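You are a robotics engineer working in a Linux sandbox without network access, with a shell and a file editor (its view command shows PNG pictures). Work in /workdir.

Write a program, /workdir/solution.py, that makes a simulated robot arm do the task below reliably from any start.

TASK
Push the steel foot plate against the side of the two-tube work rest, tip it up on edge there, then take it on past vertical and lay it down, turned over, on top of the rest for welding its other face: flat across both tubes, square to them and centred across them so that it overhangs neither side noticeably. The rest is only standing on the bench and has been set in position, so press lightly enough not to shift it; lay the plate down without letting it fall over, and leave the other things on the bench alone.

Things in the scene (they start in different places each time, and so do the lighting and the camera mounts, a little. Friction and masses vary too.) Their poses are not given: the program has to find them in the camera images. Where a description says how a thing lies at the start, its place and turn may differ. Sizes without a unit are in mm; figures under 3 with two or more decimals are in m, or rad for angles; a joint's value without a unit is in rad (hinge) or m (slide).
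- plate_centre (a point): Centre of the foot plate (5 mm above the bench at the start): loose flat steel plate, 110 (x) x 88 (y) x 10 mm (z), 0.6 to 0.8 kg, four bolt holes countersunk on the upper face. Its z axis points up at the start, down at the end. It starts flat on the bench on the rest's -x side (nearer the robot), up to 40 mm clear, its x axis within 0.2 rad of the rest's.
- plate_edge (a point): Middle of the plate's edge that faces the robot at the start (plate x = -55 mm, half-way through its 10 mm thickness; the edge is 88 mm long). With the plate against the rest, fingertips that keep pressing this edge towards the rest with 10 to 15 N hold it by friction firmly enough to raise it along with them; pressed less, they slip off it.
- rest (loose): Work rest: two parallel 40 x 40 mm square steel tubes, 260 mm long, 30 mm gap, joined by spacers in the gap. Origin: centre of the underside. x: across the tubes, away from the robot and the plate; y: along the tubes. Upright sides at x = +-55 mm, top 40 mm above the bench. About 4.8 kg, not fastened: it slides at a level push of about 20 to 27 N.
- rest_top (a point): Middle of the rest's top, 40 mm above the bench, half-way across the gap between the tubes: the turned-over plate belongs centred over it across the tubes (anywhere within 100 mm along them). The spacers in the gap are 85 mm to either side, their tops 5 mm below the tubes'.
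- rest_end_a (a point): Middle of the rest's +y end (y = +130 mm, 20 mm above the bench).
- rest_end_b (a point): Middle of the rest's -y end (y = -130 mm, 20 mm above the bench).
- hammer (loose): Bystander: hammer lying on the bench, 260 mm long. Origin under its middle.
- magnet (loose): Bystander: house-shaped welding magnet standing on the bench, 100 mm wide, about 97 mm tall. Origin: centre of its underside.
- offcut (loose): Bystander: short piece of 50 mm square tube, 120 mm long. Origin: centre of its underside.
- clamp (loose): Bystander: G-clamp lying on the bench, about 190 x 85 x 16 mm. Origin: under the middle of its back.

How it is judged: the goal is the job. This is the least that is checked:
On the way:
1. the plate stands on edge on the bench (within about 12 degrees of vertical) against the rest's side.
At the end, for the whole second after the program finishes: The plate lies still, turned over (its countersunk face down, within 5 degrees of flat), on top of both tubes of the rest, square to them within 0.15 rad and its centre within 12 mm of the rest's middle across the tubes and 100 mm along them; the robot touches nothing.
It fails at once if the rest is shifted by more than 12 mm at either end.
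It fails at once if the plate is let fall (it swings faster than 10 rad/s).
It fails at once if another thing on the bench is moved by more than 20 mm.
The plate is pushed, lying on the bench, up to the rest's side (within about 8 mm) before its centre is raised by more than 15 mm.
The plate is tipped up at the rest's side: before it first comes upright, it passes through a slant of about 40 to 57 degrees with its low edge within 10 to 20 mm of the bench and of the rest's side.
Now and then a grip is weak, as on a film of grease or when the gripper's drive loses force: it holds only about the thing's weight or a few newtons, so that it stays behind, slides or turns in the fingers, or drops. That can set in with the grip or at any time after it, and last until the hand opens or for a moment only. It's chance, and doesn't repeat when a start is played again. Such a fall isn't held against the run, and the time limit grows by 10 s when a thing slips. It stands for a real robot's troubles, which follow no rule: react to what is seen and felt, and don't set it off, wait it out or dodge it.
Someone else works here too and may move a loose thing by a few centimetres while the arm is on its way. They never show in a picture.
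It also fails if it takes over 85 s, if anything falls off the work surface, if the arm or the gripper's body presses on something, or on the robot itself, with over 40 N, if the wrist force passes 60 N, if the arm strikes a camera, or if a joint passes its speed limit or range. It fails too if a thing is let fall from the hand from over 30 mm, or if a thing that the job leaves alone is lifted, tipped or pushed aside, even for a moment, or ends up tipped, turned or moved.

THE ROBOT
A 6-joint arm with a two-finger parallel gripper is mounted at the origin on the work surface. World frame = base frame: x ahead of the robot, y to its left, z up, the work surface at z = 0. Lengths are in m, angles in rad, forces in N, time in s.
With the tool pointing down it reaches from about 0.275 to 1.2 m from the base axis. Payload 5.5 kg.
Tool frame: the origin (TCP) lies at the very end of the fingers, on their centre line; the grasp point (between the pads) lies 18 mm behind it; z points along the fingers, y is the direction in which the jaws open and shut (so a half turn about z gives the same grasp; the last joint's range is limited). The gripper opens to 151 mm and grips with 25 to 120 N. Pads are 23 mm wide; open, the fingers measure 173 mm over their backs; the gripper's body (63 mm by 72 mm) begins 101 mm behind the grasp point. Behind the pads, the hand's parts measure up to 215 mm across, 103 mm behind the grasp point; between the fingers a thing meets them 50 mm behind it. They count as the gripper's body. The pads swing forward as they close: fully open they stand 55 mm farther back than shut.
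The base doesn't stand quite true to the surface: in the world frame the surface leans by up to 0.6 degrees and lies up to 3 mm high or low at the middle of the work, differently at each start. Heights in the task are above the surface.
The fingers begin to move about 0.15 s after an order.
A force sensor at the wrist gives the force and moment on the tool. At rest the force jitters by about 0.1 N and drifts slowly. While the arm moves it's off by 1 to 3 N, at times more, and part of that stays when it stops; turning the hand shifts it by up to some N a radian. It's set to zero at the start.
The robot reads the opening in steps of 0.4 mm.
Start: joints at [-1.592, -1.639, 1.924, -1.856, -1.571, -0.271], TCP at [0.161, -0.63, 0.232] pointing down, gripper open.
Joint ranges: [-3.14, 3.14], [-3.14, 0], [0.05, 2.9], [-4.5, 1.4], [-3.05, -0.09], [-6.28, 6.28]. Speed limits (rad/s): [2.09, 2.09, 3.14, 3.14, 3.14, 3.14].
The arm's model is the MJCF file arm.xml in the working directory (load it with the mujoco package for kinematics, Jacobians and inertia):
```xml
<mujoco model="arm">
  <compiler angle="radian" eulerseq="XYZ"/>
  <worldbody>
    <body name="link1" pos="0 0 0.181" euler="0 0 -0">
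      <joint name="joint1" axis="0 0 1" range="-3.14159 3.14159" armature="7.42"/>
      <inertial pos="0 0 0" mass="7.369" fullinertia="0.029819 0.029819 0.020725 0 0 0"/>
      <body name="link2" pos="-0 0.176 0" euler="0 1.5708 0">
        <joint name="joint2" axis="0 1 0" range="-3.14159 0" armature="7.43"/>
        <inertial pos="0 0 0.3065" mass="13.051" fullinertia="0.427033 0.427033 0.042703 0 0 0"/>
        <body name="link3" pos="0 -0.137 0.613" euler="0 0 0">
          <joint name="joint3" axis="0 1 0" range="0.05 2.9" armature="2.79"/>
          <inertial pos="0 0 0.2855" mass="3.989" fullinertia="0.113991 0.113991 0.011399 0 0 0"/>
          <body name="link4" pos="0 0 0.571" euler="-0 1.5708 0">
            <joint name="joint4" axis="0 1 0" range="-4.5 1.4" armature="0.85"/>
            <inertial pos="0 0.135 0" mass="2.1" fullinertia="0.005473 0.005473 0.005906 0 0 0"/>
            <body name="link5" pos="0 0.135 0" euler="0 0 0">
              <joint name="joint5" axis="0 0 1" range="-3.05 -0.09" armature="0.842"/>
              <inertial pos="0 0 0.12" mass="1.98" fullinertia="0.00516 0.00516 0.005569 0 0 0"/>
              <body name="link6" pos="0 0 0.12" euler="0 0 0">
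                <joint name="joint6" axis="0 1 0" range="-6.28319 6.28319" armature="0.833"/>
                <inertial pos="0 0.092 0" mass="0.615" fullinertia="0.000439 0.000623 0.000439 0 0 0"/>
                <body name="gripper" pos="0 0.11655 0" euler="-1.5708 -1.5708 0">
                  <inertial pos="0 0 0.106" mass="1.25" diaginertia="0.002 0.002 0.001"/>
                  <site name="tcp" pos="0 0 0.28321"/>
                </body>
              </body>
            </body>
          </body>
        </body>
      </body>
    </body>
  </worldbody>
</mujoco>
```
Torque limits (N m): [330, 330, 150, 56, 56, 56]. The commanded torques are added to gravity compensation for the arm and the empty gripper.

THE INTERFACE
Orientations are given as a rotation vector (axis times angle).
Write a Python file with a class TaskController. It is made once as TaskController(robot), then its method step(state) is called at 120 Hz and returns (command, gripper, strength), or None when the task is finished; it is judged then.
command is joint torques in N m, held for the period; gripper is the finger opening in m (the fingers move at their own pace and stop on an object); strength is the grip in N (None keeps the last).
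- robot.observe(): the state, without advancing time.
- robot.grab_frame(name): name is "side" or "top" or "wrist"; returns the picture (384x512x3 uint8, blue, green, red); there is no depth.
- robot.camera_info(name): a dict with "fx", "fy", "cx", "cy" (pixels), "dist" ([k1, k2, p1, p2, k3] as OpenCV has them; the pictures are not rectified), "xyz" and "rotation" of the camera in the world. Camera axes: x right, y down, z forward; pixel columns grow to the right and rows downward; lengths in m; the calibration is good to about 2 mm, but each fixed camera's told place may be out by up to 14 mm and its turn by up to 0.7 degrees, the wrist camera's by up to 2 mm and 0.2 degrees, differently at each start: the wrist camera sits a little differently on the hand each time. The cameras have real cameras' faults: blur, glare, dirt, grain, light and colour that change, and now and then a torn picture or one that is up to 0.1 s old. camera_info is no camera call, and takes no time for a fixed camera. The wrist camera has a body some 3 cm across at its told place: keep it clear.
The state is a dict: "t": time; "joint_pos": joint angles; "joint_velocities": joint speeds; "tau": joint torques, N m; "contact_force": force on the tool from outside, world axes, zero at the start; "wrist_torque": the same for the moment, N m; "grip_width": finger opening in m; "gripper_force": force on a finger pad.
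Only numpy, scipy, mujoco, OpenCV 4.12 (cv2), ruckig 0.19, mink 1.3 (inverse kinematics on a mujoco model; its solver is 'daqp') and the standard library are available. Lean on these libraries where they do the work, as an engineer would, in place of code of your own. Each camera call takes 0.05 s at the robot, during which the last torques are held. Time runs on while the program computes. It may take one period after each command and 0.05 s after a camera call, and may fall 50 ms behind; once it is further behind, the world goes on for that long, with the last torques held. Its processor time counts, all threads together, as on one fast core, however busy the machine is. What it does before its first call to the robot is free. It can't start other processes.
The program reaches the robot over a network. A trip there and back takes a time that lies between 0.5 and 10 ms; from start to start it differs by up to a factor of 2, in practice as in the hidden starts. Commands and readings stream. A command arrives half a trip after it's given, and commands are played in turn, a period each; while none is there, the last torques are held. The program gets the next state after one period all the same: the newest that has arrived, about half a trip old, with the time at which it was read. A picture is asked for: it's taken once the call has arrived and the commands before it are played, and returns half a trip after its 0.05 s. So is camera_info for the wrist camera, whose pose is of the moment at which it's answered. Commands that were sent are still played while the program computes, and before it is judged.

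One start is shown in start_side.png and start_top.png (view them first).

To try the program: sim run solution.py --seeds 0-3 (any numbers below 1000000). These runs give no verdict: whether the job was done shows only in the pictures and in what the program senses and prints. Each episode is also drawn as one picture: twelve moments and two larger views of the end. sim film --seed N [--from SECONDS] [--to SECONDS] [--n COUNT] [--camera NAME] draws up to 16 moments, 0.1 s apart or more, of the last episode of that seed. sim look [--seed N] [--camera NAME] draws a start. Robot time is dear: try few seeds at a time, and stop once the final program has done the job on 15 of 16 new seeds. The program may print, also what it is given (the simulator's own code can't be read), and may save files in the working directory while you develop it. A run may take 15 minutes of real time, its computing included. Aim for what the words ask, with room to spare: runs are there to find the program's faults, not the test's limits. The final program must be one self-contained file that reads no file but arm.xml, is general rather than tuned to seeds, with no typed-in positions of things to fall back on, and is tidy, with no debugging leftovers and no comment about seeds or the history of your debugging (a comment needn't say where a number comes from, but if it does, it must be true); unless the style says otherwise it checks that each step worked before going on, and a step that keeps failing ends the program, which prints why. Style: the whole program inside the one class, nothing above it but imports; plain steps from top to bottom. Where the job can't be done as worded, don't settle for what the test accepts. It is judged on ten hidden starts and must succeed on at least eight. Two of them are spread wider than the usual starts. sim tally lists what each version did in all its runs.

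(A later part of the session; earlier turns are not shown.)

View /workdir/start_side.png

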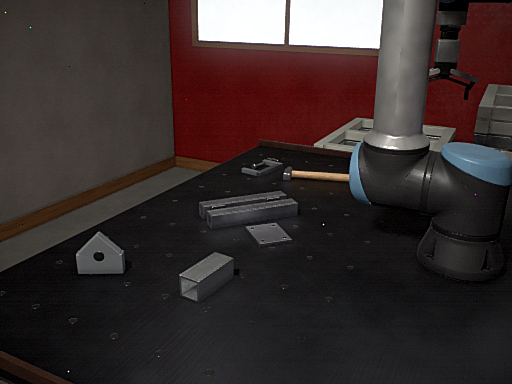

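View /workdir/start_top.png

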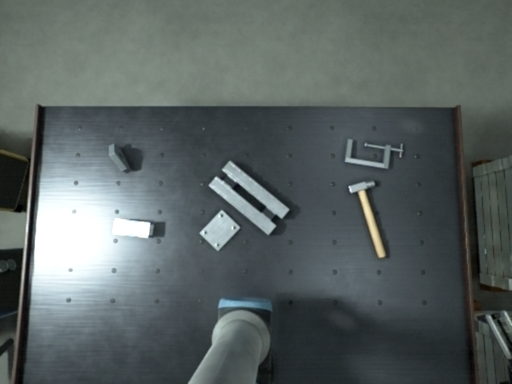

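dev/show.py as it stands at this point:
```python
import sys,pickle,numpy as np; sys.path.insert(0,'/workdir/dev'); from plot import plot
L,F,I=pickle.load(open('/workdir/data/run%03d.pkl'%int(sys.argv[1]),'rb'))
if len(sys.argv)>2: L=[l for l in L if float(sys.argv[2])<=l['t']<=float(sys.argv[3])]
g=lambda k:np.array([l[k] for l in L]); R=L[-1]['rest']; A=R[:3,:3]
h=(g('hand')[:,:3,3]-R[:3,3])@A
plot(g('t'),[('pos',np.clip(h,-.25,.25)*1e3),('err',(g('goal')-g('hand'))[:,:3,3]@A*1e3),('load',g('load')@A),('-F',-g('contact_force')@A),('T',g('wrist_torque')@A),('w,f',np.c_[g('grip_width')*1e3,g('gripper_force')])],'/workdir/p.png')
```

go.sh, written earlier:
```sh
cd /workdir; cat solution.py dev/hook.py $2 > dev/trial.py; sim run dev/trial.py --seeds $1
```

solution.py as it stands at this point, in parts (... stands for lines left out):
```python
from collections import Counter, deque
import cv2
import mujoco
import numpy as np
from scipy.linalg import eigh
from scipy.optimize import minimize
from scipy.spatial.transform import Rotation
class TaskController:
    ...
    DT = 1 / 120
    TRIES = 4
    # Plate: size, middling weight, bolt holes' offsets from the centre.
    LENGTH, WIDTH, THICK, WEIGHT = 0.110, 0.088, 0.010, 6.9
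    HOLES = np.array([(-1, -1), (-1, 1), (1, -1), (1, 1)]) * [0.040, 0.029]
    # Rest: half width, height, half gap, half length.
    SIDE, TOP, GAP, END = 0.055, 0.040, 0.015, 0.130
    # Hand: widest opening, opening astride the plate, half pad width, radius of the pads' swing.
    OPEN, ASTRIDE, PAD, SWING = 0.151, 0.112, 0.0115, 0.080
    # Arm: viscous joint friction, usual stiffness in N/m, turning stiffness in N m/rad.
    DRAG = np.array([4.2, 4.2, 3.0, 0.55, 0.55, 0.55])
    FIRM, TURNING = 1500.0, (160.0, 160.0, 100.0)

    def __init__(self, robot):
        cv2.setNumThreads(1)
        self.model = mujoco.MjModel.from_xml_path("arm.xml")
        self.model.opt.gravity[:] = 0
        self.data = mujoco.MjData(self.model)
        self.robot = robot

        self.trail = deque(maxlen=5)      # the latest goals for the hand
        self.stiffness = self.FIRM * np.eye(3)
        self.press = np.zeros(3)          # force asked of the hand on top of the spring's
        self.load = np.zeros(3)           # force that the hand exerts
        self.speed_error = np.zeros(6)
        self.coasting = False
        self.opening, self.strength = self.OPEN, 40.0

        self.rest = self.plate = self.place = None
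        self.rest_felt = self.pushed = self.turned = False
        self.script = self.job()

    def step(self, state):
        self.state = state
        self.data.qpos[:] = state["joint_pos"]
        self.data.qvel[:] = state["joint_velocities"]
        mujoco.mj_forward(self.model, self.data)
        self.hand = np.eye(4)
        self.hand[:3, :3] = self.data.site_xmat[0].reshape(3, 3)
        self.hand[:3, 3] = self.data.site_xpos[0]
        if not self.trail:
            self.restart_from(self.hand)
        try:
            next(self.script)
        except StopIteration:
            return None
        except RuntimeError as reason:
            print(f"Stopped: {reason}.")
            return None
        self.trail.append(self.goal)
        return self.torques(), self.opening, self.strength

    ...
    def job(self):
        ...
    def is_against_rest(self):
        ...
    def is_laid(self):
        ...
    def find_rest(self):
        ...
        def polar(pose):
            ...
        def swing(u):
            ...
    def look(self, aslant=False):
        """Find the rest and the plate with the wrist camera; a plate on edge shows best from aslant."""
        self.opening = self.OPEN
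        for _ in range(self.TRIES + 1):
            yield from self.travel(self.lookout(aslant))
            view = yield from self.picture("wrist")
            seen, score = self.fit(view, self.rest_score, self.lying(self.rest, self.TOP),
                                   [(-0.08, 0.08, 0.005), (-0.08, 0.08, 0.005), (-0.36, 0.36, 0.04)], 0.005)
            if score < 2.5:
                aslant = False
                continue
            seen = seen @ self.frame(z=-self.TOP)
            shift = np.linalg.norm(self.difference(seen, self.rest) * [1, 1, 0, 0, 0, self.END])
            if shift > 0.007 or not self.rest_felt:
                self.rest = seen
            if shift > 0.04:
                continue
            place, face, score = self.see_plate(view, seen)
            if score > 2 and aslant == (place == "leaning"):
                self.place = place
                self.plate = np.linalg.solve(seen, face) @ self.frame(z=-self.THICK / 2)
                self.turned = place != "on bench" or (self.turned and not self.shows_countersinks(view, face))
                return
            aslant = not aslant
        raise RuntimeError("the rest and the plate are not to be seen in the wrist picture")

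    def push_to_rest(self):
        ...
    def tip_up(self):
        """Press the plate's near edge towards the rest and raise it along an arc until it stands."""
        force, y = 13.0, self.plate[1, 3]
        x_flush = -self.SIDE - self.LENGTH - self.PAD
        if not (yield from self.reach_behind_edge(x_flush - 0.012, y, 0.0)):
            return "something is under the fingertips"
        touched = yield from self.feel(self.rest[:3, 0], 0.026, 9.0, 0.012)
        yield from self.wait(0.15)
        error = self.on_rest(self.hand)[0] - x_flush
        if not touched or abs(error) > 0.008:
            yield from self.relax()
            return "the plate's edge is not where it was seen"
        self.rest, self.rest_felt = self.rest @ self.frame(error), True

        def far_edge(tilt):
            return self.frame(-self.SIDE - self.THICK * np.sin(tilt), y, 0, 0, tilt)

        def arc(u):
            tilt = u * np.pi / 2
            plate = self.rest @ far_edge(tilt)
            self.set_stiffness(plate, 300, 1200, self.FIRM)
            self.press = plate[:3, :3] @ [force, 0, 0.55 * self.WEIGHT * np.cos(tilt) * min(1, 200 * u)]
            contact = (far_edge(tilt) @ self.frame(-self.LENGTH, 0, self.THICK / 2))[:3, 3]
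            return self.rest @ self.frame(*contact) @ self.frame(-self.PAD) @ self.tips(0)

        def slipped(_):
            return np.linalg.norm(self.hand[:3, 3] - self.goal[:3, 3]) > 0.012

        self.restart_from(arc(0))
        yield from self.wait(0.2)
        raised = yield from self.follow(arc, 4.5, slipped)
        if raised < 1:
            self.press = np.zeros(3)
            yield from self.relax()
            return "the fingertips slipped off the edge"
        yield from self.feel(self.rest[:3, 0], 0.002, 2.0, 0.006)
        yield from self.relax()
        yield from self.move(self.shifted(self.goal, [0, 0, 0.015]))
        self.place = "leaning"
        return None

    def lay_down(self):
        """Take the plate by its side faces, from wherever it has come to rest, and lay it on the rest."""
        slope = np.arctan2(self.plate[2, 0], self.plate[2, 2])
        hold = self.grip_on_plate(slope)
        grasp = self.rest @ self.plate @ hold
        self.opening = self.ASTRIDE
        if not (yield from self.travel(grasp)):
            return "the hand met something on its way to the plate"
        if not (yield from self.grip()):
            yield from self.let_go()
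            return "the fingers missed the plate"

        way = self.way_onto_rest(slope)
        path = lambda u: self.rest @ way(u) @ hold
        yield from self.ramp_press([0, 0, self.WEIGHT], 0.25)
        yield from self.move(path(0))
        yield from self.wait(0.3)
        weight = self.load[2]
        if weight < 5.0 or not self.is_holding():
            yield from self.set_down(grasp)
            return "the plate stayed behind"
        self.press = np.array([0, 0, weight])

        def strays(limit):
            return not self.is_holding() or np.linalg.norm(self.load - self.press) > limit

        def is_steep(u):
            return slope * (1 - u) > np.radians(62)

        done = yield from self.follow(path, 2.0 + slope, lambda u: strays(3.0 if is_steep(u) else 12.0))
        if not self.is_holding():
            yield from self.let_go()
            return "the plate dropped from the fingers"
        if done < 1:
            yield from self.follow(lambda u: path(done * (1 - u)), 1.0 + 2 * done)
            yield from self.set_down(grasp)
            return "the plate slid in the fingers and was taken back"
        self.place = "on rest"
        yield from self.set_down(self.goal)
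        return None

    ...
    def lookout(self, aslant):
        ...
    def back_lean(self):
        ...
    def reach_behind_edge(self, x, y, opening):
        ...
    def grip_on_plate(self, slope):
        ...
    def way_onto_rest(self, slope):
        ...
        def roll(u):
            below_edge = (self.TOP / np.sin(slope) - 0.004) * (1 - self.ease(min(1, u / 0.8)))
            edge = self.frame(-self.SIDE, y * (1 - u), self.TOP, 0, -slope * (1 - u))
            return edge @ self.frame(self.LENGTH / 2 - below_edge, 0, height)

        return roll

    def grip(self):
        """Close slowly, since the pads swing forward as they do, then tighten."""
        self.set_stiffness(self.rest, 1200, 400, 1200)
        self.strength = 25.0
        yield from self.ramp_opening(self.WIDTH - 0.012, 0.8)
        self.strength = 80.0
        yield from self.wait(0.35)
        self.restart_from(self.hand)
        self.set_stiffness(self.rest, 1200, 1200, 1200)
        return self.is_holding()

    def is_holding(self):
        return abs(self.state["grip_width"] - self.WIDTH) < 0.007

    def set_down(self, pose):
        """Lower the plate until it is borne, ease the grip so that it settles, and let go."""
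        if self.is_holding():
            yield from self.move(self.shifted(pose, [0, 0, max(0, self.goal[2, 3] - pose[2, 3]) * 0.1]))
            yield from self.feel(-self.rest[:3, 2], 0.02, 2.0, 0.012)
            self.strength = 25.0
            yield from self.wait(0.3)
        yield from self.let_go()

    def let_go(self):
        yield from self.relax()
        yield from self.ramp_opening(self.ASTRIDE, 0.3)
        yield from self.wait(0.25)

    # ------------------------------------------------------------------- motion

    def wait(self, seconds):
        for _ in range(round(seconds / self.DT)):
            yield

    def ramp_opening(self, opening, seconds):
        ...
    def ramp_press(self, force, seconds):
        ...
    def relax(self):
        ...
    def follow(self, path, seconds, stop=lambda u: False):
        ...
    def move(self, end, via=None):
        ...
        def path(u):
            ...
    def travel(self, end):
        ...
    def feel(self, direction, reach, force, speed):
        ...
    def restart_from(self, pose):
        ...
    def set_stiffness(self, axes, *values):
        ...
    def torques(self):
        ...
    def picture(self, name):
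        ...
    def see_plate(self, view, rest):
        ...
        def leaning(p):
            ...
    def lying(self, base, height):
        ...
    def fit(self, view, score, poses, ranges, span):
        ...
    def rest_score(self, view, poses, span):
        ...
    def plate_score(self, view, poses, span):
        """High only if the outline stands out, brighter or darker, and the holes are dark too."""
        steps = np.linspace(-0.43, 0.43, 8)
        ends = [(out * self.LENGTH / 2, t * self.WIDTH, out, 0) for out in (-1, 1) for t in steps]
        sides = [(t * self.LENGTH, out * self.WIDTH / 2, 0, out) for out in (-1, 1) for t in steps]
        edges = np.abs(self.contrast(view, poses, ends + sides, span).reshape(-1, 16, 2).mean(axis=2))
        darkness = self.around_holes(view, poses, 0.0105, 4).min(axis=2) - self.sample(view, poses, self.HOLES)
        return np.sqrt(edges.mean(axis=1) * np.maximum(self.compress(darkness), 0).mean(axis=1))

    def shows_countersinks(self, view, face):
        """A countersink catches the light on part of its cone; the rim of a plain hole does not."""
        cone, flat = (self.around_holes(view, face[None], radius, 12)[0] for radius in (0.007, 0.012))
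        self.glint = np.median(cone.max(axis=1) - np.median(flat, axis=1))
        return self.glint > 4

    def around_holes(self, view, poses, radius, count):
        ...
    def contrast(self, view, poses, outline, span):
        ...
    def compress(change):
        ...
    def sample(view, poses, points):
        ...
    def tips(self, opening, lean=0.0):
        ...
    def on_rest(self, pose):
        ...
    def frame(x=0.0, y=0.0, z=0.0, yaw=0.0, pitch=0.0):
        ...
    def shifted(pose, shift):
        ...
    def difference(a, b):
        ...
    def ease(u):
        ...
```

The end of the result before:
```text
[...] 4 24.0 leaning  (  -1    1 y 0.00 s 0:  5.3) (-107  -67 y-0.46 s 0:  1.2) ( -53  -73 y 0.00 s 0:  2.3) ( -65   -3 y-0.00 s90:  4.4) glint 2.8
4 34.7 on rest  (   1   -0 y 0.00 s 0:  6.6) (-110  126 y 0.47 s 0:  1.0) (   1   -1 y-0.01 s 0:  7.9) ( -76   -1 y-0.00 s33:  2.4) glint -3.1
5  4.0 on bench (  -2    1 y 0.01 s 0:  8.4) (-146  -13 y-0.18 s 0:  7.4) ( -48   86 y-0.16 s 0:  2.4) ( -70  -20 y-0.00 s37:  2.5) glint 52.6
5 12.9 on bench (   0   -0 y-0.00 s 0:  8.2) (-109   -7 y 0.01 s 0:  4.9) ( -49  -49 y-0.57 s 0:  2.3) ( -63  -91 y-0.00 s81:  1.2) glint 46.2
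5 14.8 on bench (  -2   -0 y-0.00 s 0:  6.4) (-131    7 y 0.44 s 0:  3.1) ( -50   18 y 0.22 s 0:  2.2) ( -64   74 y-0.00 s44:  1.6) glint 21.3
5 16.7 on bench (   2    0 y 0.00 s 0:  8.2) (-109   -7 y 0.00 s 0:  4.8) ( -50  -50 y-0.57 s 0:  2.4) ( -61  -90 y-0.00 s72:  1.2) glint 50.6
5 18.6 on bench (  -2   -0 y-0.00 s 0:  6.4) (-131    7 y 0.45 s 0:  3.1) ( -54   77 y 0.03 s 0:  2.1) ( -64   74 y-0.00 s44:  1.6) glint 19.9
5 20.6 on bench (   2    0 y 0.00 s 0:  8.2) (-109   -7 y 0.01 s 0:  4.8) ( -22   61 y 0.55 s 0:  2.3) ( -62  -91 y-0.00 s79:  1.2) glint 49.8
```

```bash
cd /workdir; cp solution.py /tmp/s.py; for v in "0.0105, 8|np.maximum(self.compress(darkness), 0).mean(axis=1)" "0.009, 8|np.maximum(self.compress(darkness), 0).mean(axis=1)" "0.009, 8|np.sqrt(np.maximum(self.compress(darkness), 0)).mean(axis=1) ** 2" "0.009, 8|np.median(np.maximum(self.compress(darkness), 0), axis=1)"; do python - "$v" <<'E'
import sys
a,b=sys.argv[1].split('|'); s=open('/tmp/s.py').read()
open('solution.py','w').write(s.replace("0.0105, 4",a).replace("np.maximum(self.compress(darkness), 0).mean(axis=1)",b))
E
echo "$v"; python dev/vis.py 0 2 3 4 5 | python -c "
import sys,re
T=[];Fa=[]
for l in sys.stdin:
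    v=sorted(map(float,re.findall(r': +([\d.]+)\)',l)[1:])); T.append(v[-1]); Fa.append(v[-2])
print(T);print(Fa)"; done; cp /tmp/s.py solution.py
```

```text
0.0105, 8|np.maximum(self.compress(darkness), 0).mean(axis=1)
[7.3, 6.1, 2.0, 7.4, 8.2, 6.0, 4.1, 7.3, 8.8, 7.7, 4.4, 8.2, 9.2, 7.5, 4.2, 7.9, 7.4, 4.8, 2.9, 4.8, 2.8, 4.8]
[3.5, 2.5, 0.9, 2.2, 2.6, 2.5, 2.0, 2.2, 2.7, 2.9, 2.5, 2.3, 2.9, 3.0, 2.0, 2.4, 2.5, 2.3, 2.1, 2.2, 2.1, 2.2]
0.009, 8|np.maximum(self.compress(darkness), 0).mean(axis=1)
[7.4, 6.2, 1.9, 7.3, 8.4, 6.5, 4.2, 7.3, 8.9, 7.9, 4.4, 8.3, 9.3, 7.6, 4.2, 7.8, 7.7, 5.0, 2.7, 5.0, 3.0, 5.0]
[3.5, 2.5, 0.9, 2.2, 2.9, 2.4, 1.9, 2.2, 2.8, 2.8, 2.6, 2.3, 2.9, 2.8, 1.9, 2.4, 2.6, 2.1, 1.8, 2.0, 2.1, 2.0]
0.009, 8|np.sqrt(np.maximum(self.compress(darkness), 0)).mean(axis=1) ** 2
[7.4, 6.1, 1.4, 7.3, 8.4, 6.4, 4.1, 7.3, 8.9, 7.9, 3.8, 8.3, 9.3, 7.6, 3.8, 7.8, 7.7, 3.5, 1.9, 3.5, 2.1, 3.5]
[2.5, 1.7, 0.4, 1.6, 2.0, 1.7, 1.3, 1.6, 1.6, 2.0, 2.1, 1.8, 1.5, 2.0, 1.9, 1.7, 1.4, 1.4, 1.5, 1.4, 1.5, 1.4]
0.009, 8|np.median(np.maximum(self.compress(darkness), 0), axis=1)
[7.5, 6.3, 1.9, 7.4, 8.4, 6.7, 4.2, 7.3, 9.0, 8.0, 4.7, 8.4, 9.4, 7.7, 4.6, 7.9, 7.7, 5.0, 2.7, 5.0, 2.7, 5.0]
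[3.5, 2.1, 0.5, 2.2, 1.4, 2.4, 1.7, 2.1, 2.1, 2.8, 2.6, 2.3, 1.9, 2.8, 2.0, 2.3, 2.0, 1.9, 2.0, 1.9, 2.0, 2.0]
```

```bash
cd /workdir; cat > dev/drag.py <<'E'
import sys,pickle,numpy as np,mujoco
m=mujoco.MjModel.from_xml_path('arm.xml');d=mujoco.MjData(m)
for n in map(int,sys.argv[1:]):
    L,F,I=pickle.load(open('/workdir/data/run%03d.pkl'%n,'rb'))
    g=lambda k:np.array([l[k] for l in L]); t=g('t'); w=g('grip_width'); f=g('gripper_force'); ld=g('load'); Fc=-g('contact_force')
    idx=np.where((f>60)&(w>.08))[0]
    if not len(idx): continue
    H=g('hand')[idx]; ang=np.degrees(np.arccos(np.clip(H[:,:3,2]@H[0,:3,2],-1,1))); k0=idx[np.argmax(ang>.3)]-10
    print(n,'W',ld[k0].round(1),Fc[k0-10:k0].mean(0).round(1))
    for a in (5,15,28,45,60,75,85):
        k=idx[np.argmax(ang>a)]; print('   ',a,(ld[k]-ld[k0]).round(1),(Fc[k-5:k].mean(0)-Fc[k0-10:k0].mean(0)).round(1))
E
python dev/drag.py 2 3 4
```

```text
2 W [ 0.1 -0.1  6.4] [0.5 0.4 6.7]
    5 [-0.   0.3 -0.4] [ 0.7 -0.1  0.4]
    15 [-0.1  0.5 -0.7] [ 0.8 -0.5  0.2]
    28 [-0.6  0.4 -0.9] [ 0.3 -0.  -0.2]
    45 [-1.   0.4 -0.9] [ 0.1  0.5 -0.6]
    60 [-0.9  0.2 -0.7] [-0.6 -0.2 -1.1]
    75 [-0.8 -0.  -0.2] [-0.7 -0.6 -0.5]
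    85 [-0.5  0.1  0.1] [-0.5  0.  -0.1]
3 W [ 0.1 -0.   6.7] [-0.3 -1.2  7.3]
    5 [-0.   0.1 -0.4] [ 0.3  0.  -0.2]
    15 [-0.2  0.1 -0.6] [ 0.4 -0.1  0.2]
    28 [-0.7  0.3 -0.8] [ 0.6  0.2 -0.8]
    45 [-0.9  0.1 -1. ] [-0.4 -0.3 -0.9]
    60 [-0.9  0.3 -0.8] [-1.1 -0.  -0.9]
    75 [-0.7  0.3 -0.3] [-0.8  0.4 -0.2]
    85 [-0.4  0.1  0. ] [-0.6  0.3 -0.4]
4 W [-0.3  0.2  7.8] [-0.   0.4  7.9]
    5 [ 0.1 -0.3 -0.7] [0.2 0.  0.4]
    15 [-0.  -0.2 -1. ] [ 0.5 -0.2 -0.2]
    28 [-0.5  0.  -1.1] [ 0.5 -0.3  0. ]
    45 [-0.9  0.  -1.2] [ 0.1  0.2 -0.5]
    60 [-0.9  0.1 -1.1] [-0.4 -0.  -1. ]
    75 [-0.7 -0.1 -0.7] [-0.3 -0.1  0.4]
    85 [-0.2 -0.1 -0.3] [-0.1  0.2 -0. ]
```

```bash
cd /workdir; python - <<'E'
s=open('solution.py').read()
def rep(a,b):
    global s
    assert s.count(a)==1,a; s=s.replace(a,b)
rep("0.0105, 4","0.009, 8")
rep("np.maximum(self.compress(darkness), 0).mean(axis=1)","np.median(np.maximum(self.compress(darkness), 0), axis=1)")
rep("self.glint > 4","self.glint > 6")
rep("""            seen, score = self.fit(view, self.rest_score, self.lying(self.rest, self.TOP),
                                   [(-0.08, 0.08, 0.005), (-0.08, 0.08, 0.005), (-0.36, 0.36, 0.04)], 0.005)
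            if score < 2.5:""","""            seen, clarity = self.fit(view, self.rest_score, self.lying(self.rest, self.TOP),
                                     [(-0.08, 0.08, 0.005), (-0.08, 0.08, 0.005), (-0.36, 0.36, 0.04)], 0.005)
            if clarity < 2.5:""")
rep("if score > 2 and aslant","if score > 0.48 * clarity and aslant")
rep("shift > 0.007 or","shift > 0.010 or")
rep("""        yield from self.feel(self.rest[:3, 0], 0.002, 2.0, 0.006)
""","""        yield from self.feel(self.rest[:3, 0], 0.002, 2.0, 0.006)
        self.rest[2, 3] = self.hand[2, 3] - self.LENGTH
""")
rep("""            yield from self.set_down(grasp)
            return "the plate stayed behind\"""","""            yield from self.move(grasp)
            yield from self.set_down()
            return "the plate stayed behind\"""")
rep("""        if done < 1:
            yield from self.follow(lambda u: path(done * (1 - u)), 1.0 + 2 * done)
            yield from self.set_down(grasp)""","""        if done < 0.9:
            yield from self.follow(lambda u: path(done * (1 - u)), 1.0 + 2 * done)
            yield from self.move(grasp)
            yield from self.set_down()""")
rep("self.set_down(self.goal)","self.set_down()")
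a=s.index("    def grip(self)"); b=s.index("    # ------------------------------------------------------------------- motion")
s=s[:a]+'''    def grip(self):
        """Close slowly, since the pads swing forward as they do."""
        self.set_stiffness(self.rest, 1200, 400, 1200)
        yield from self.ramp_opening(self.WIDTH + 0.008, 0.2)
        yield from self.ramp_opening(self.WIDTH - 0.012, 0.9)
        yield from self.wait(0.2)
        self.restart_from(self.hand)
        self.set_stiffness(self.rest, 1200, 1200, 1200)
        return self.is_holding()

    def is_holding(self):
        return abs(self.state["grip_width"] - self.WIDTH) < 0.007

    def set_down(self):
        """Lower the plate until its weight is borne, then let go."""
        if self.is_holding():
            yield from self.feel(-self.rest[:3, 2], 0.03, 2.0, 0.012)
        yield from self.let_go()

    def let_go(self):
        yield from self.relax()
        self.opening = self.state["grip_width"]
        yield from self.ramp_opening(self.opening + 0.006, 0.3)
        self.opening = self.ASTRIDE
        yield from self.wait(0.35)

'''+s[b:]
rep("self.opening, self.strength = self.OPEN, 40.0","self.opening = self.OPEN")
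rep("self.opening, self.strength\n","self.opening, self.GRIP\n")
rep("    # Arm: viscous","    GRIP = 80.0\n    # Arm: viscous")
open('solution.py','w').write(s)
E
cat > dev/stage.py <<'E'
    def way_onto_rest(s,slope):
        way=super().way_onto_rest(slope)
        if not hasattr(s,'todo'): s.todo=list(STAGES)
        if not s.todo: return way
        kind,a=s.todo.pop(0); print('staging',kind,a); y=s.plate[1,3]
        if kind=='lean':
            def path(u):
                b=slope+u*(np.radians(a)-slope)
                return s.frame(-s.SIDE,y,s.TOP,0,-b)@s.frame(s.LENGTH/2-s.TOP/np.sin(b)+.003,0,.007)
            s.staged='leaning'; return path
        if kind=='off':
            return lambda u: (lambda k:s.frame(a[0]*k,a[1]*k,0,a[2]*k))(s.ease(max(0,u-.6)/.4))@way(u)
        if kind=='bench':
            return lambda u: s.frame(-.13*s.ease(min(1,u/.7)),0,-.04*s.ease(max(0,u-.65)/.35))@way(0)
    def grip_on_plate(s,slope):
        H=super().grip_on_plate(slope)
        todo=getattr(s,'todo',STAGES)
        return s.frame(z=.0055)@H if todo and todo[0][0]=='lean' and slope>1.36 else H
    TRIES=7
E
(cat dev/stage.py; echo "STAGES=[('lean',70),('lean',48),('lean',34),('off',(-.04,.03,.25))]") > dev/st1.py
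(cat dev/stage.py; echo "STAGES=[('off',(-.02,-.05,-.15)),('bench',0),('off',(.015,0,0))]") > dev/st2.py
export OMP_NUM_THREADS=1 OPENBLAS_NUM_THREADS=1; python dev/local.py k 0 12; bash dev/go.sh 5 dev/st1.py;  bash dev/go.sh 6 dev/st2.py
```

```text
0 ok  weak=[1.03 0.46 1.05] t=35 x=-1.4 w=1.3/0.4 shift=0.1 F=18 q3=2.64 v=0.70 on rest(-1,0) 
1 ok  weak=[0.   0.34 0.5 ] t=35 x=-0.2 w=0.8/0.5 shift=0.1 F=20 q3=2.57 v=0.70 on rest(-0,0) 
2 ok  weak=[0.09 0.19 1.16] t=33 x=-1.7 w=0.8/0.0 shift=0.0 F=16 q3=2.69 v=0.69 on rest(-2,0) 
3 ok  weak=[ 2.14 99.    0.69] t=42 x=-0.1 w=0.8/1.1 shift=0.1 F=16 q3=2.77 v=0.69 leaning(-57,79) on rest(-0,0) the plate slid in the fingers and was taken back.
4 ok  weak=[ 1.54 99.    0.96] t=42 x=-0.7 w=0.7/1.0 shift=0.2 F=16 q3=2.63 v=0.70 on rest(-25,0) on rest(-1,0) 
5 ok  weak=[ 0.78 99.    0.68] t=42 x=-0.2 w=0.8/0.7 shift=0.3 F=29 q3=2.67 v=0.70 leaning(-62,90) on rest(-0,0) the plate slid in the fingers and was taken back.
6 ok  weak=[ 5.58 99.    0.94] t=34 x=0.1 w=1.3/0.2 shift=0.1 F=17 q3=2.71 v=0.69 on rest(0,-0) 
7 ok  weak=[ 3.61 99.    0.54] t=45 x=0.6 w=0.8/10.3 shift=0.2 F=16 q3=2.68 v=0.70 on rest(-9,0) on rest(1,-0) the plate dropped from the fingers.
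8 ok  weak=[ 0.  99.   0.5] t=40 x=-0.3 w=1.4/0.4 shift=0.1 F=19 q3=2.71 v=0.69 on rest(-0,0) the plate stayed behind.
9 ok  weak=[ 4.88 99.    1.28] t=36 x=-0.8 w=0.8/0.3 shift=0.1 F=18 q3=2.61 v=0.70 on rest(-1,0) 
10 ok  weak=[ 1.96 99.    0.58] t=44 x=-0.4 w=1.3/1.0 shift=0.0 F=16 q3=2.56 v=0.70 leaning(-62,88) on rest(-0,0) the plate slid in the fingers and was taken back.
11 ok  weak=[ 3.21 99.    1.28] t=34 x=-0.1 w=0.8/0.9 shift=0.7 F=25 q3=2.77 v=0.69 on rest(-0,0) 
12 / 12
seed 5: ran (80.4 s, 3.74 s of it while the program computed)
  peaks (forces smoothed over 0.04 s; joint_speed as a share of its limit): {'wrist_N': 22.65, 'joint_speed': 0.69}
  printed:
    /workdir/data/run006.pkl
    4.0 on bench (623 -21 y-0.41 s0: 9.9) (-2 1 y0.01 s0: 8.4) (-146 -14 y-0.18 s0: 7.7) (-46 85 y-0.18 s0: 1.9) (-73 3 y-0.00 s35: 0.7)
    13.0 on bench (-0 -0 y0.00 s0: 8.2) (-109 -7 y-0.00 s0: 5.0) (-46 85 y-0.18 s0: 2.0) (-85 -130 y-0.00 s29: 0.0)
    24.5 leaning (-2 -0 y0.00 s0: 5.7) (-112 -33 y0.17 s0: 0.7) (-54 86 y-0.14 s0: 2.0) (-67 -7 y0.00 s90: 4.3)
    staging lean 70
    34.5 leaning (-3 0 y-0.00 s0: 7.1) (-107 112 y0.23 s0: 1.0) (-46 84 y-0.11 s0: 2.7) (-62 -7 y-0.00 s65: 3.5)
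    36.5 leaning (-3 -0 y-0.00 s0: 5.1) (-114 -5 y-0.03 s0: 1.7) (-54 85 y-0.15 s0: 2.0) (-62 -7 y-0.00 s65: 5.3)
    staging lean 48
    46.1 leaning (-3 0 y-0.00 s0: 7.3) (-136 -6 y0.01 s0: 1.1) (-47 85 y-0.12 s0: 2.7) (-67 -7 y-0.00 s43: 3.9)
    48.2 leaning (-4 -0 y-0.01 s0: 5.4) (-134 -5 y-0.01 s0: 2.6) (-53 62 y-0.19 s0: 1.7) (-69 -7 y-0.01 s42: 8.8)
    staging lean 34
    57.5 leaning (-3 0 y-0.00 s0: 7.9) (-150 -6 y0.00 s0: 1.9) (-3 -6 y0.01 s0: 2.6) (-78 -6 y-0.00 s33: 6.5)
    59.7 leaning (-4 0 y-0.01 s0: 5.4) (-147 -7 y0.04 s0: 3.0) (5 -7 y-0.04 s0: 2.3) (-79 -6 y-0.01 s34: 10.0)
    staging off (-0.04, 0.03, 0.25)
    68.1 s, lay_down: the plate slid in the fingers and was taken back.
    69.1 leaning (-4 0 y-0.00 s0: 6.0) (-165 -6 y0.02 s0: 3.4) (-15 -4 y0.02 s0: 3.3) (-91 -5 y-0.00 s28: 9.4)
    78.4 on rest (-3 0 y-0.00 s0: 7.4) (-111 -93 y-0.42 s0: 0.7) (-6 0 y-0.01 s0: 7.0) (-81 1 y-0.00 s31: 2.2)
    Done: the plate lies -3.3 mm from the rest's middle, -0.007 rad from square.
seed 5 drawn, picture: /workdir/pics/film_8_5.png
1 run
seed 6: stopped at 49.33 s: the force at the wrist passed 60 N (49.33 s, 1.24 s of it while the program computed)
  peaks (forces smoothed over 0.04 s; joint_speed as a share of its limit): {'wrist_N': 64.54, 'joint_speed': 0.69}
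  printed:
    /workdir/data/run007.pkl
    3.8 on bench (613 -24 y-0.17 s0: 10.8) (3 4 y-0.00 s0: 8.5) (-125 15 y-0.07 s0: 9.0) (-46 -6 y-0.41 s0: 2.8) (-61 12 y-0.00 s51: 2.8)
    10.9 on bench (-1 -0 y-0.00 s0: 8.6) (-110 18 y-0.00 s0: 8.3) (-30 -6 y-0.55 s0: 2.2) (-62 17 y-0.00 s78: 3.0)
    22.2 leaning (-2 1 y0.00 s0: 5.7) (-107 6 y0.25 s0: 1.2) (-52 8 y0.07 s0: 1.8) (-68 17 y0.00 s90: 4.1)
    staging off (-0.02, -0.05, -0.15)
    32.5 on rest (-0 1 y0.00 s0: 7.0) (-112 97 y-0.51 s0: 1.0) (-21 -50 y-0.14 s0: 7.1) (-61 95 y0.00 s70: 0.8)
    staging bench 0
    41.5 on bench (-0 0 y0.01 s0: 8.6) (-152 -51 y-0.14 s0: 9.8) (-50 -77 y-0.08 s0: 2.3) (-65 -38 y0.01 s42: 0.8)
    staging off (0.015, 0, 0)
seed 6 drawn, picture: /workdir/pics/film_9_6.png
1 run
```

```bash
cd /workdir; sim film --seed 6 --from 42 --to 49.3 --n 16 --camera wrist; python dev/show.py 7 22 42; cp p.png p7.png; python dev/show.py 6 48 79; python dev/vis.py 6 7 >/dev/null
```

View /workdir/p7.png

View /workdir/p.png

View /workdir/m.png

```text
picture: /workdir/pics/part_1_6.png
```

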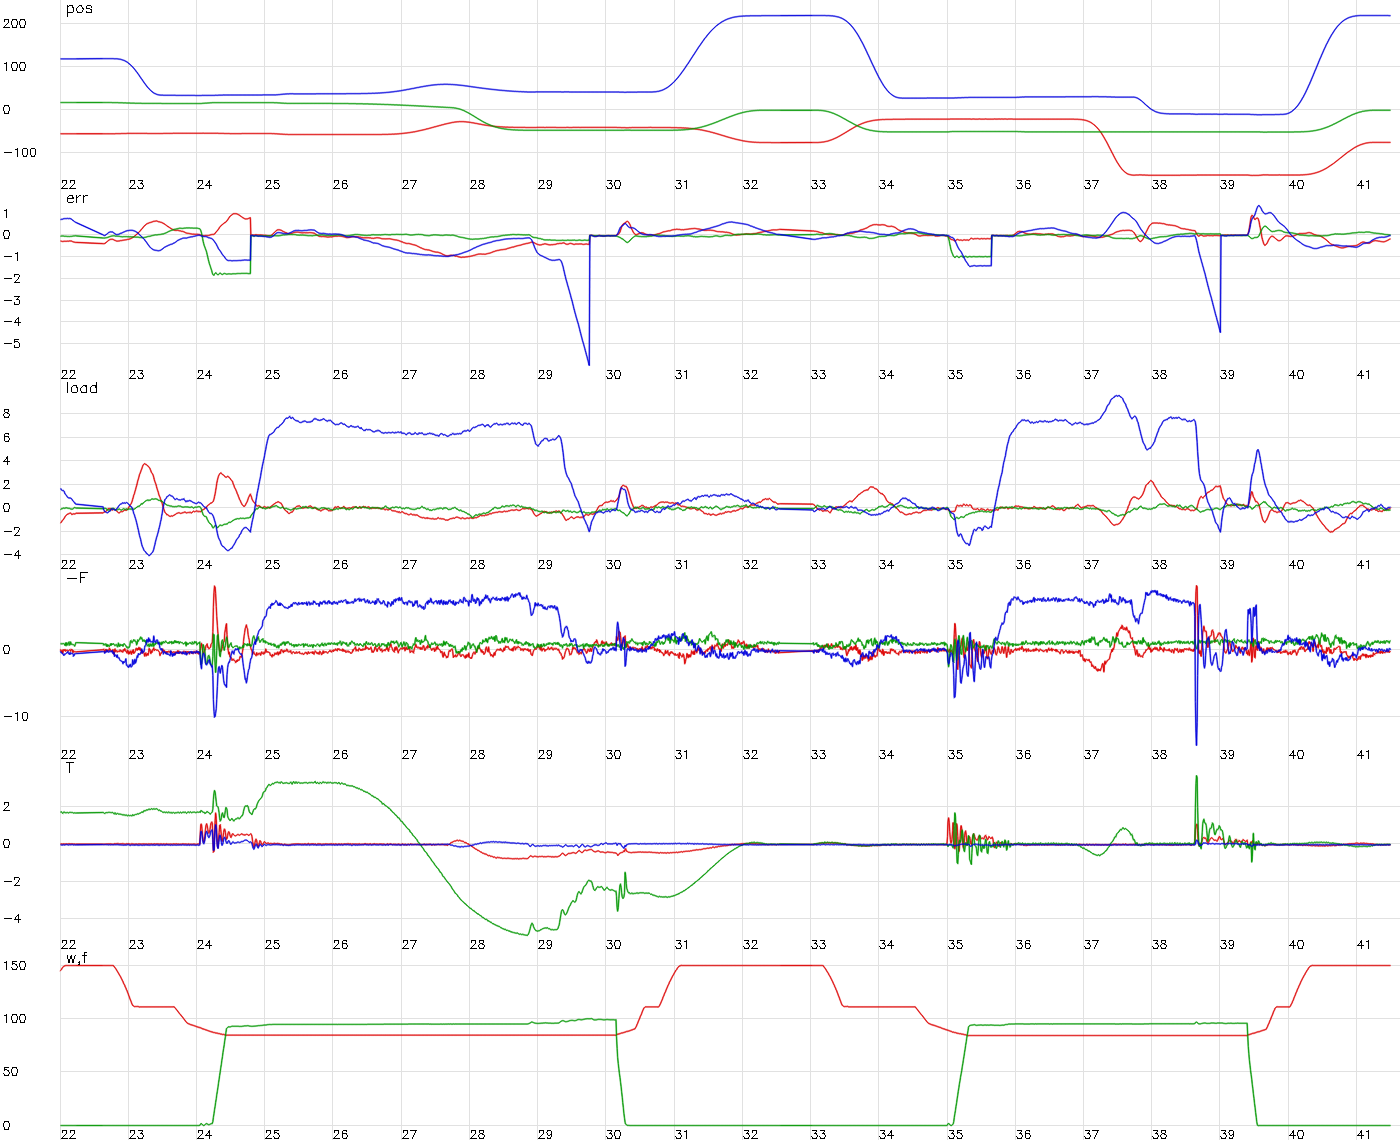

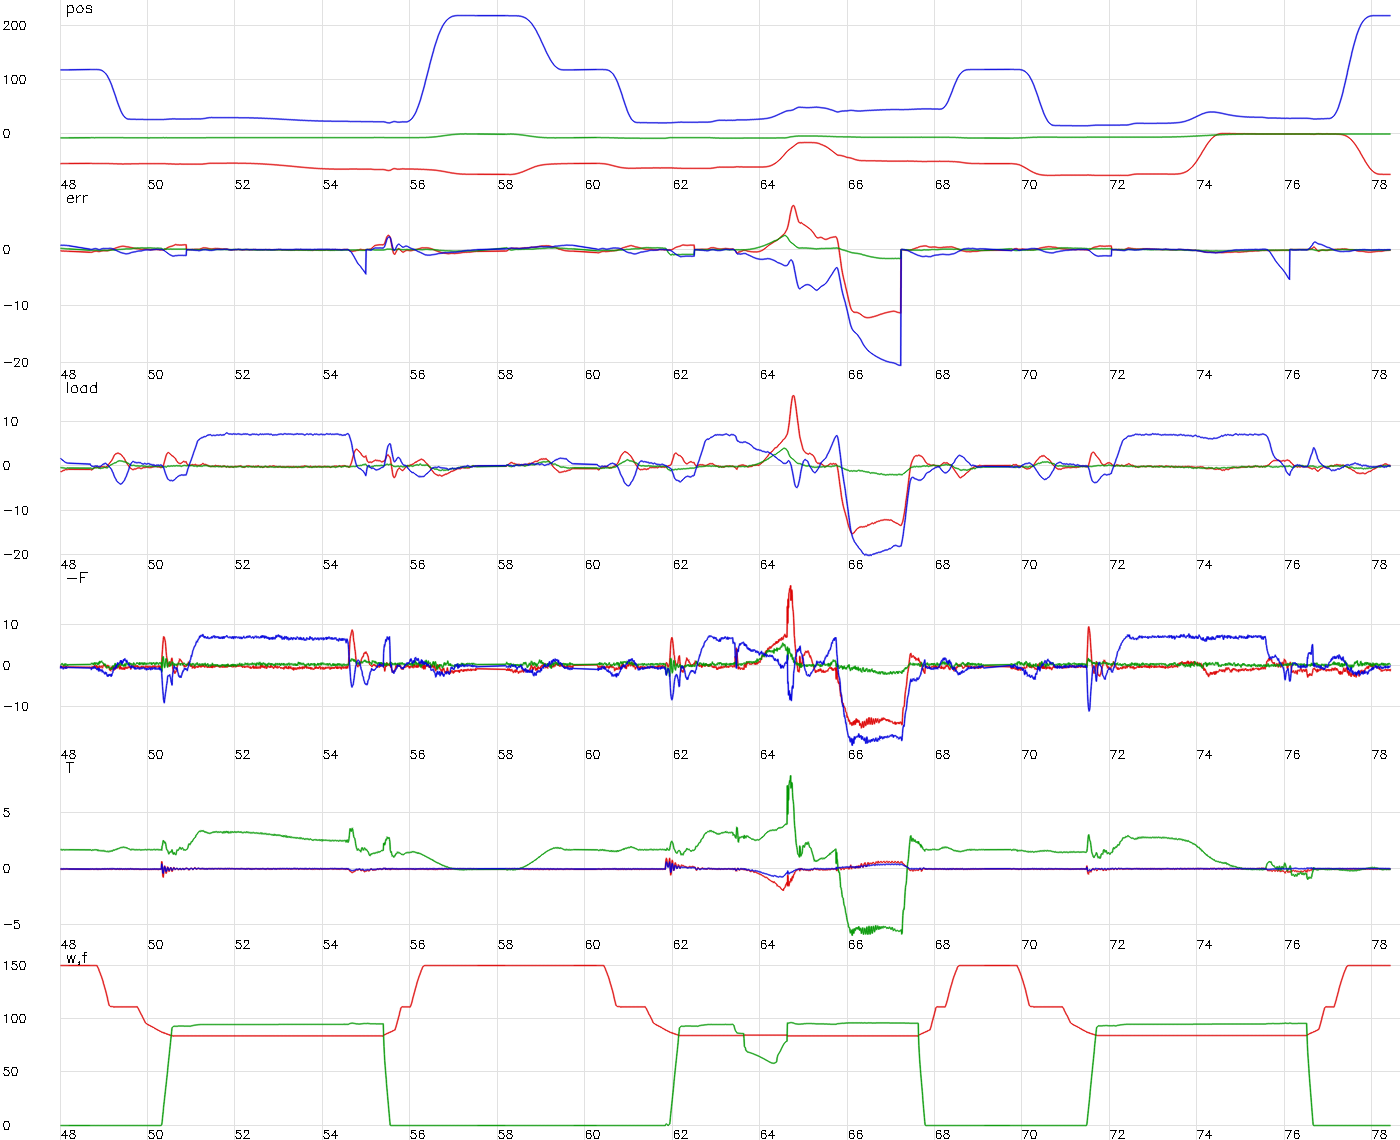

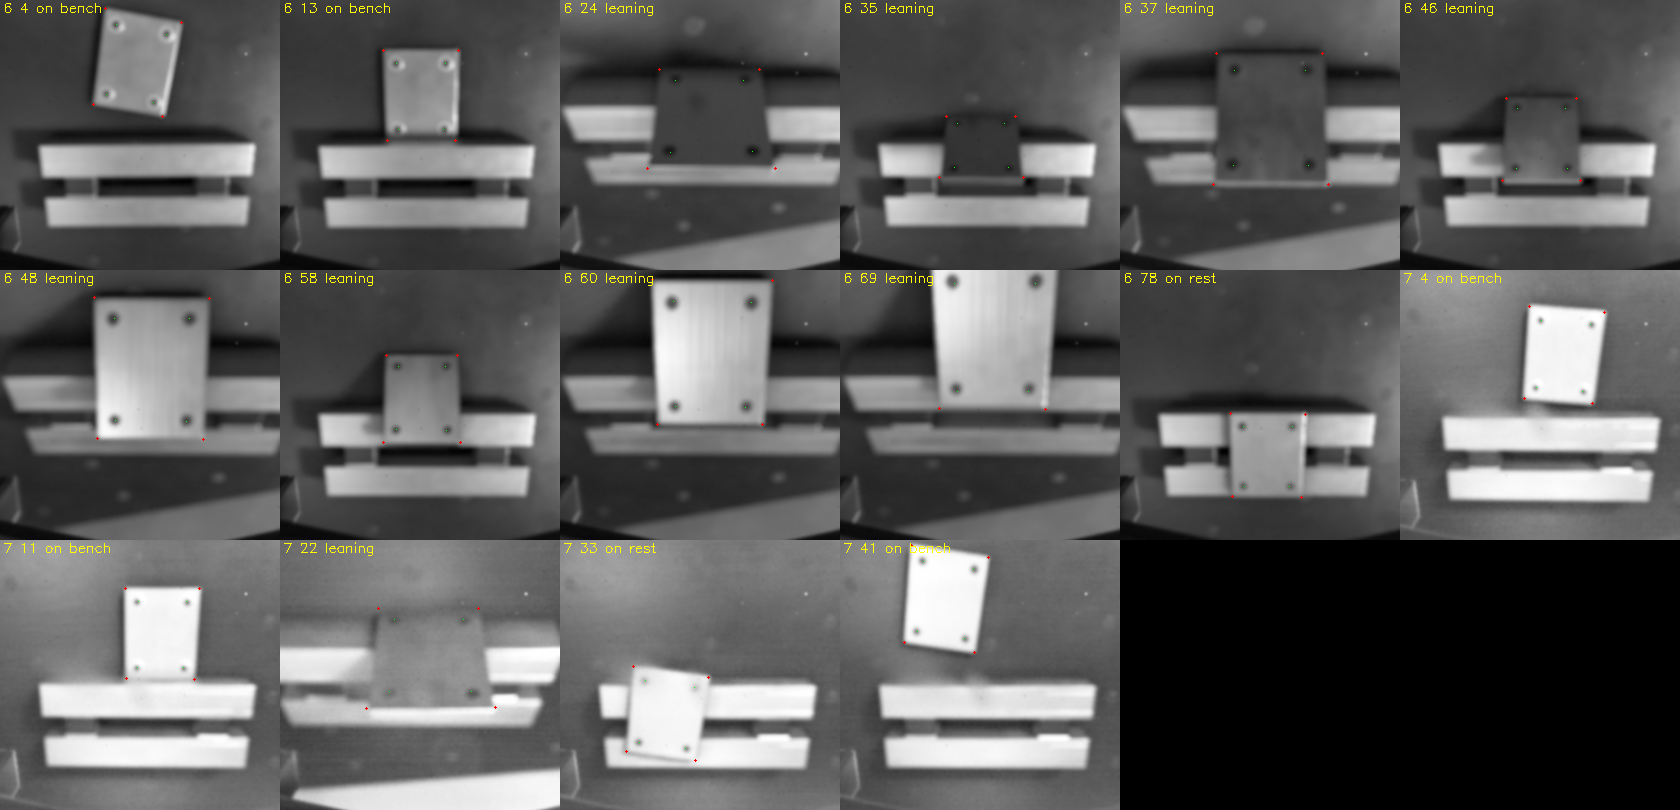

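View /workdir/pics/part_1_6.png

```bash
cd /workdir; python dev/vis.py 7; python dev/show.py 6 62.5 68
```

View /workdir/p.png

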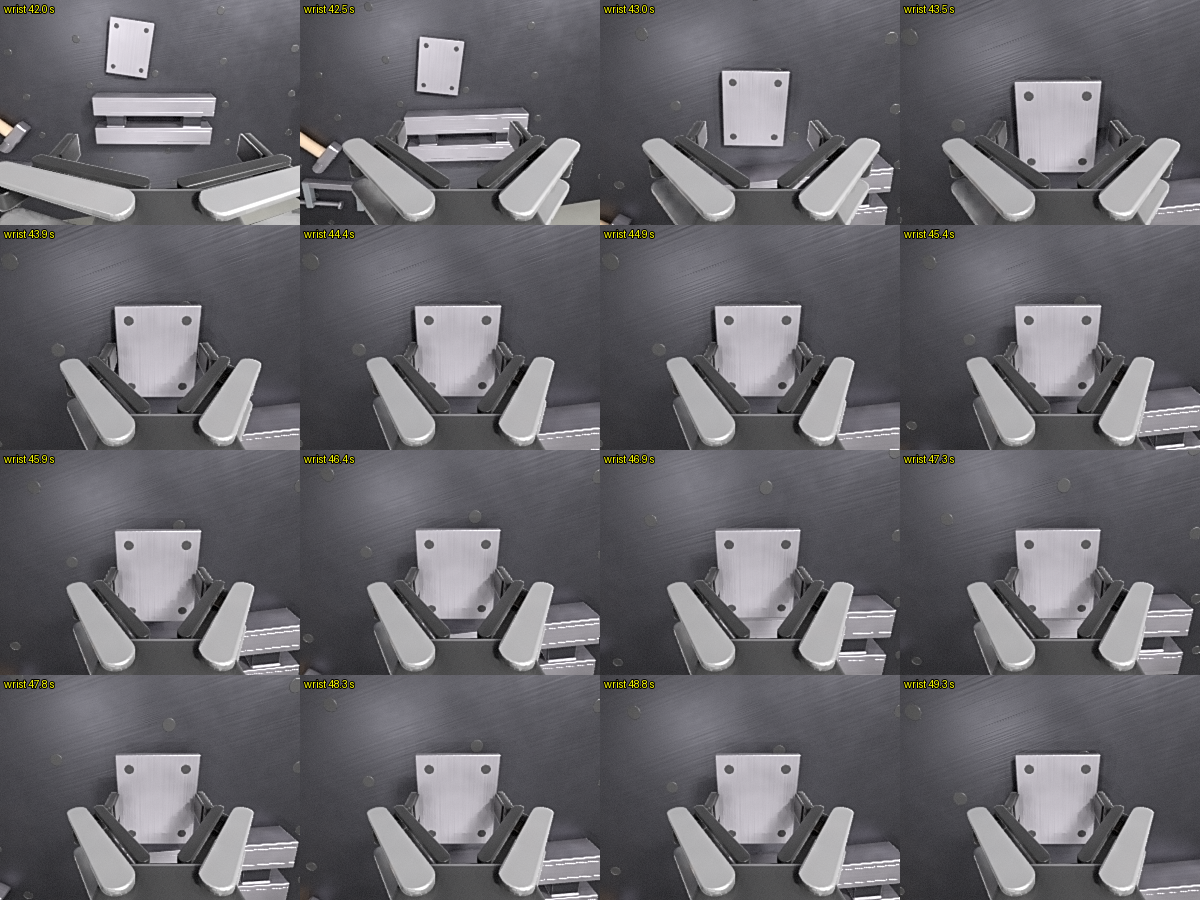

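```text
7  3.8 on bench (   3    4 y-0.00 s 0:  8.5) (-125   15 y-0.07 s 0:  9.0) ( -46   -6 y-0.41 s 0:  2.8) ( -61   12 y-0.00 s51:  2.8) glint 7.8
7 10.9 on bench (  -1   -0 y-0.00 s 0:  8.6) (-110   18 y-0.00 s 0:  8.3) ( -30   -6 y-0.55 s 0:  2.2) ( -62   17 y-0.00 s78:  3.0) glint 11.5
7 22.2 leaning  (  -2    1 y 0.00 s 0:  5.7) (-105    5 y 0.24 s 0:  1.2) ( -49    7 y 0.06 s 0:  1.8) ( -65   16 y-0.00 s90:  4.1) glint 1.3
7 32.5 on rest  (  -0    1 y 0.00 s 0:  7.0) (-111   96 y-0.51 s 0:  1.0) ( -21  -50 y-0.15 s 0:  7.1) ( -60   94 y-0.00 s70:  0.8) glint -2.8
7 41.5 on bench (  -0    0 y 0.01 s 0:  8.6) (-152  -50 y-0.15 s 0:  9.8) ( -50  -77 y-0.08 s 0:  2.3) ( -65  -38 y-0.00 s42:  0.8) glint -2.0
```

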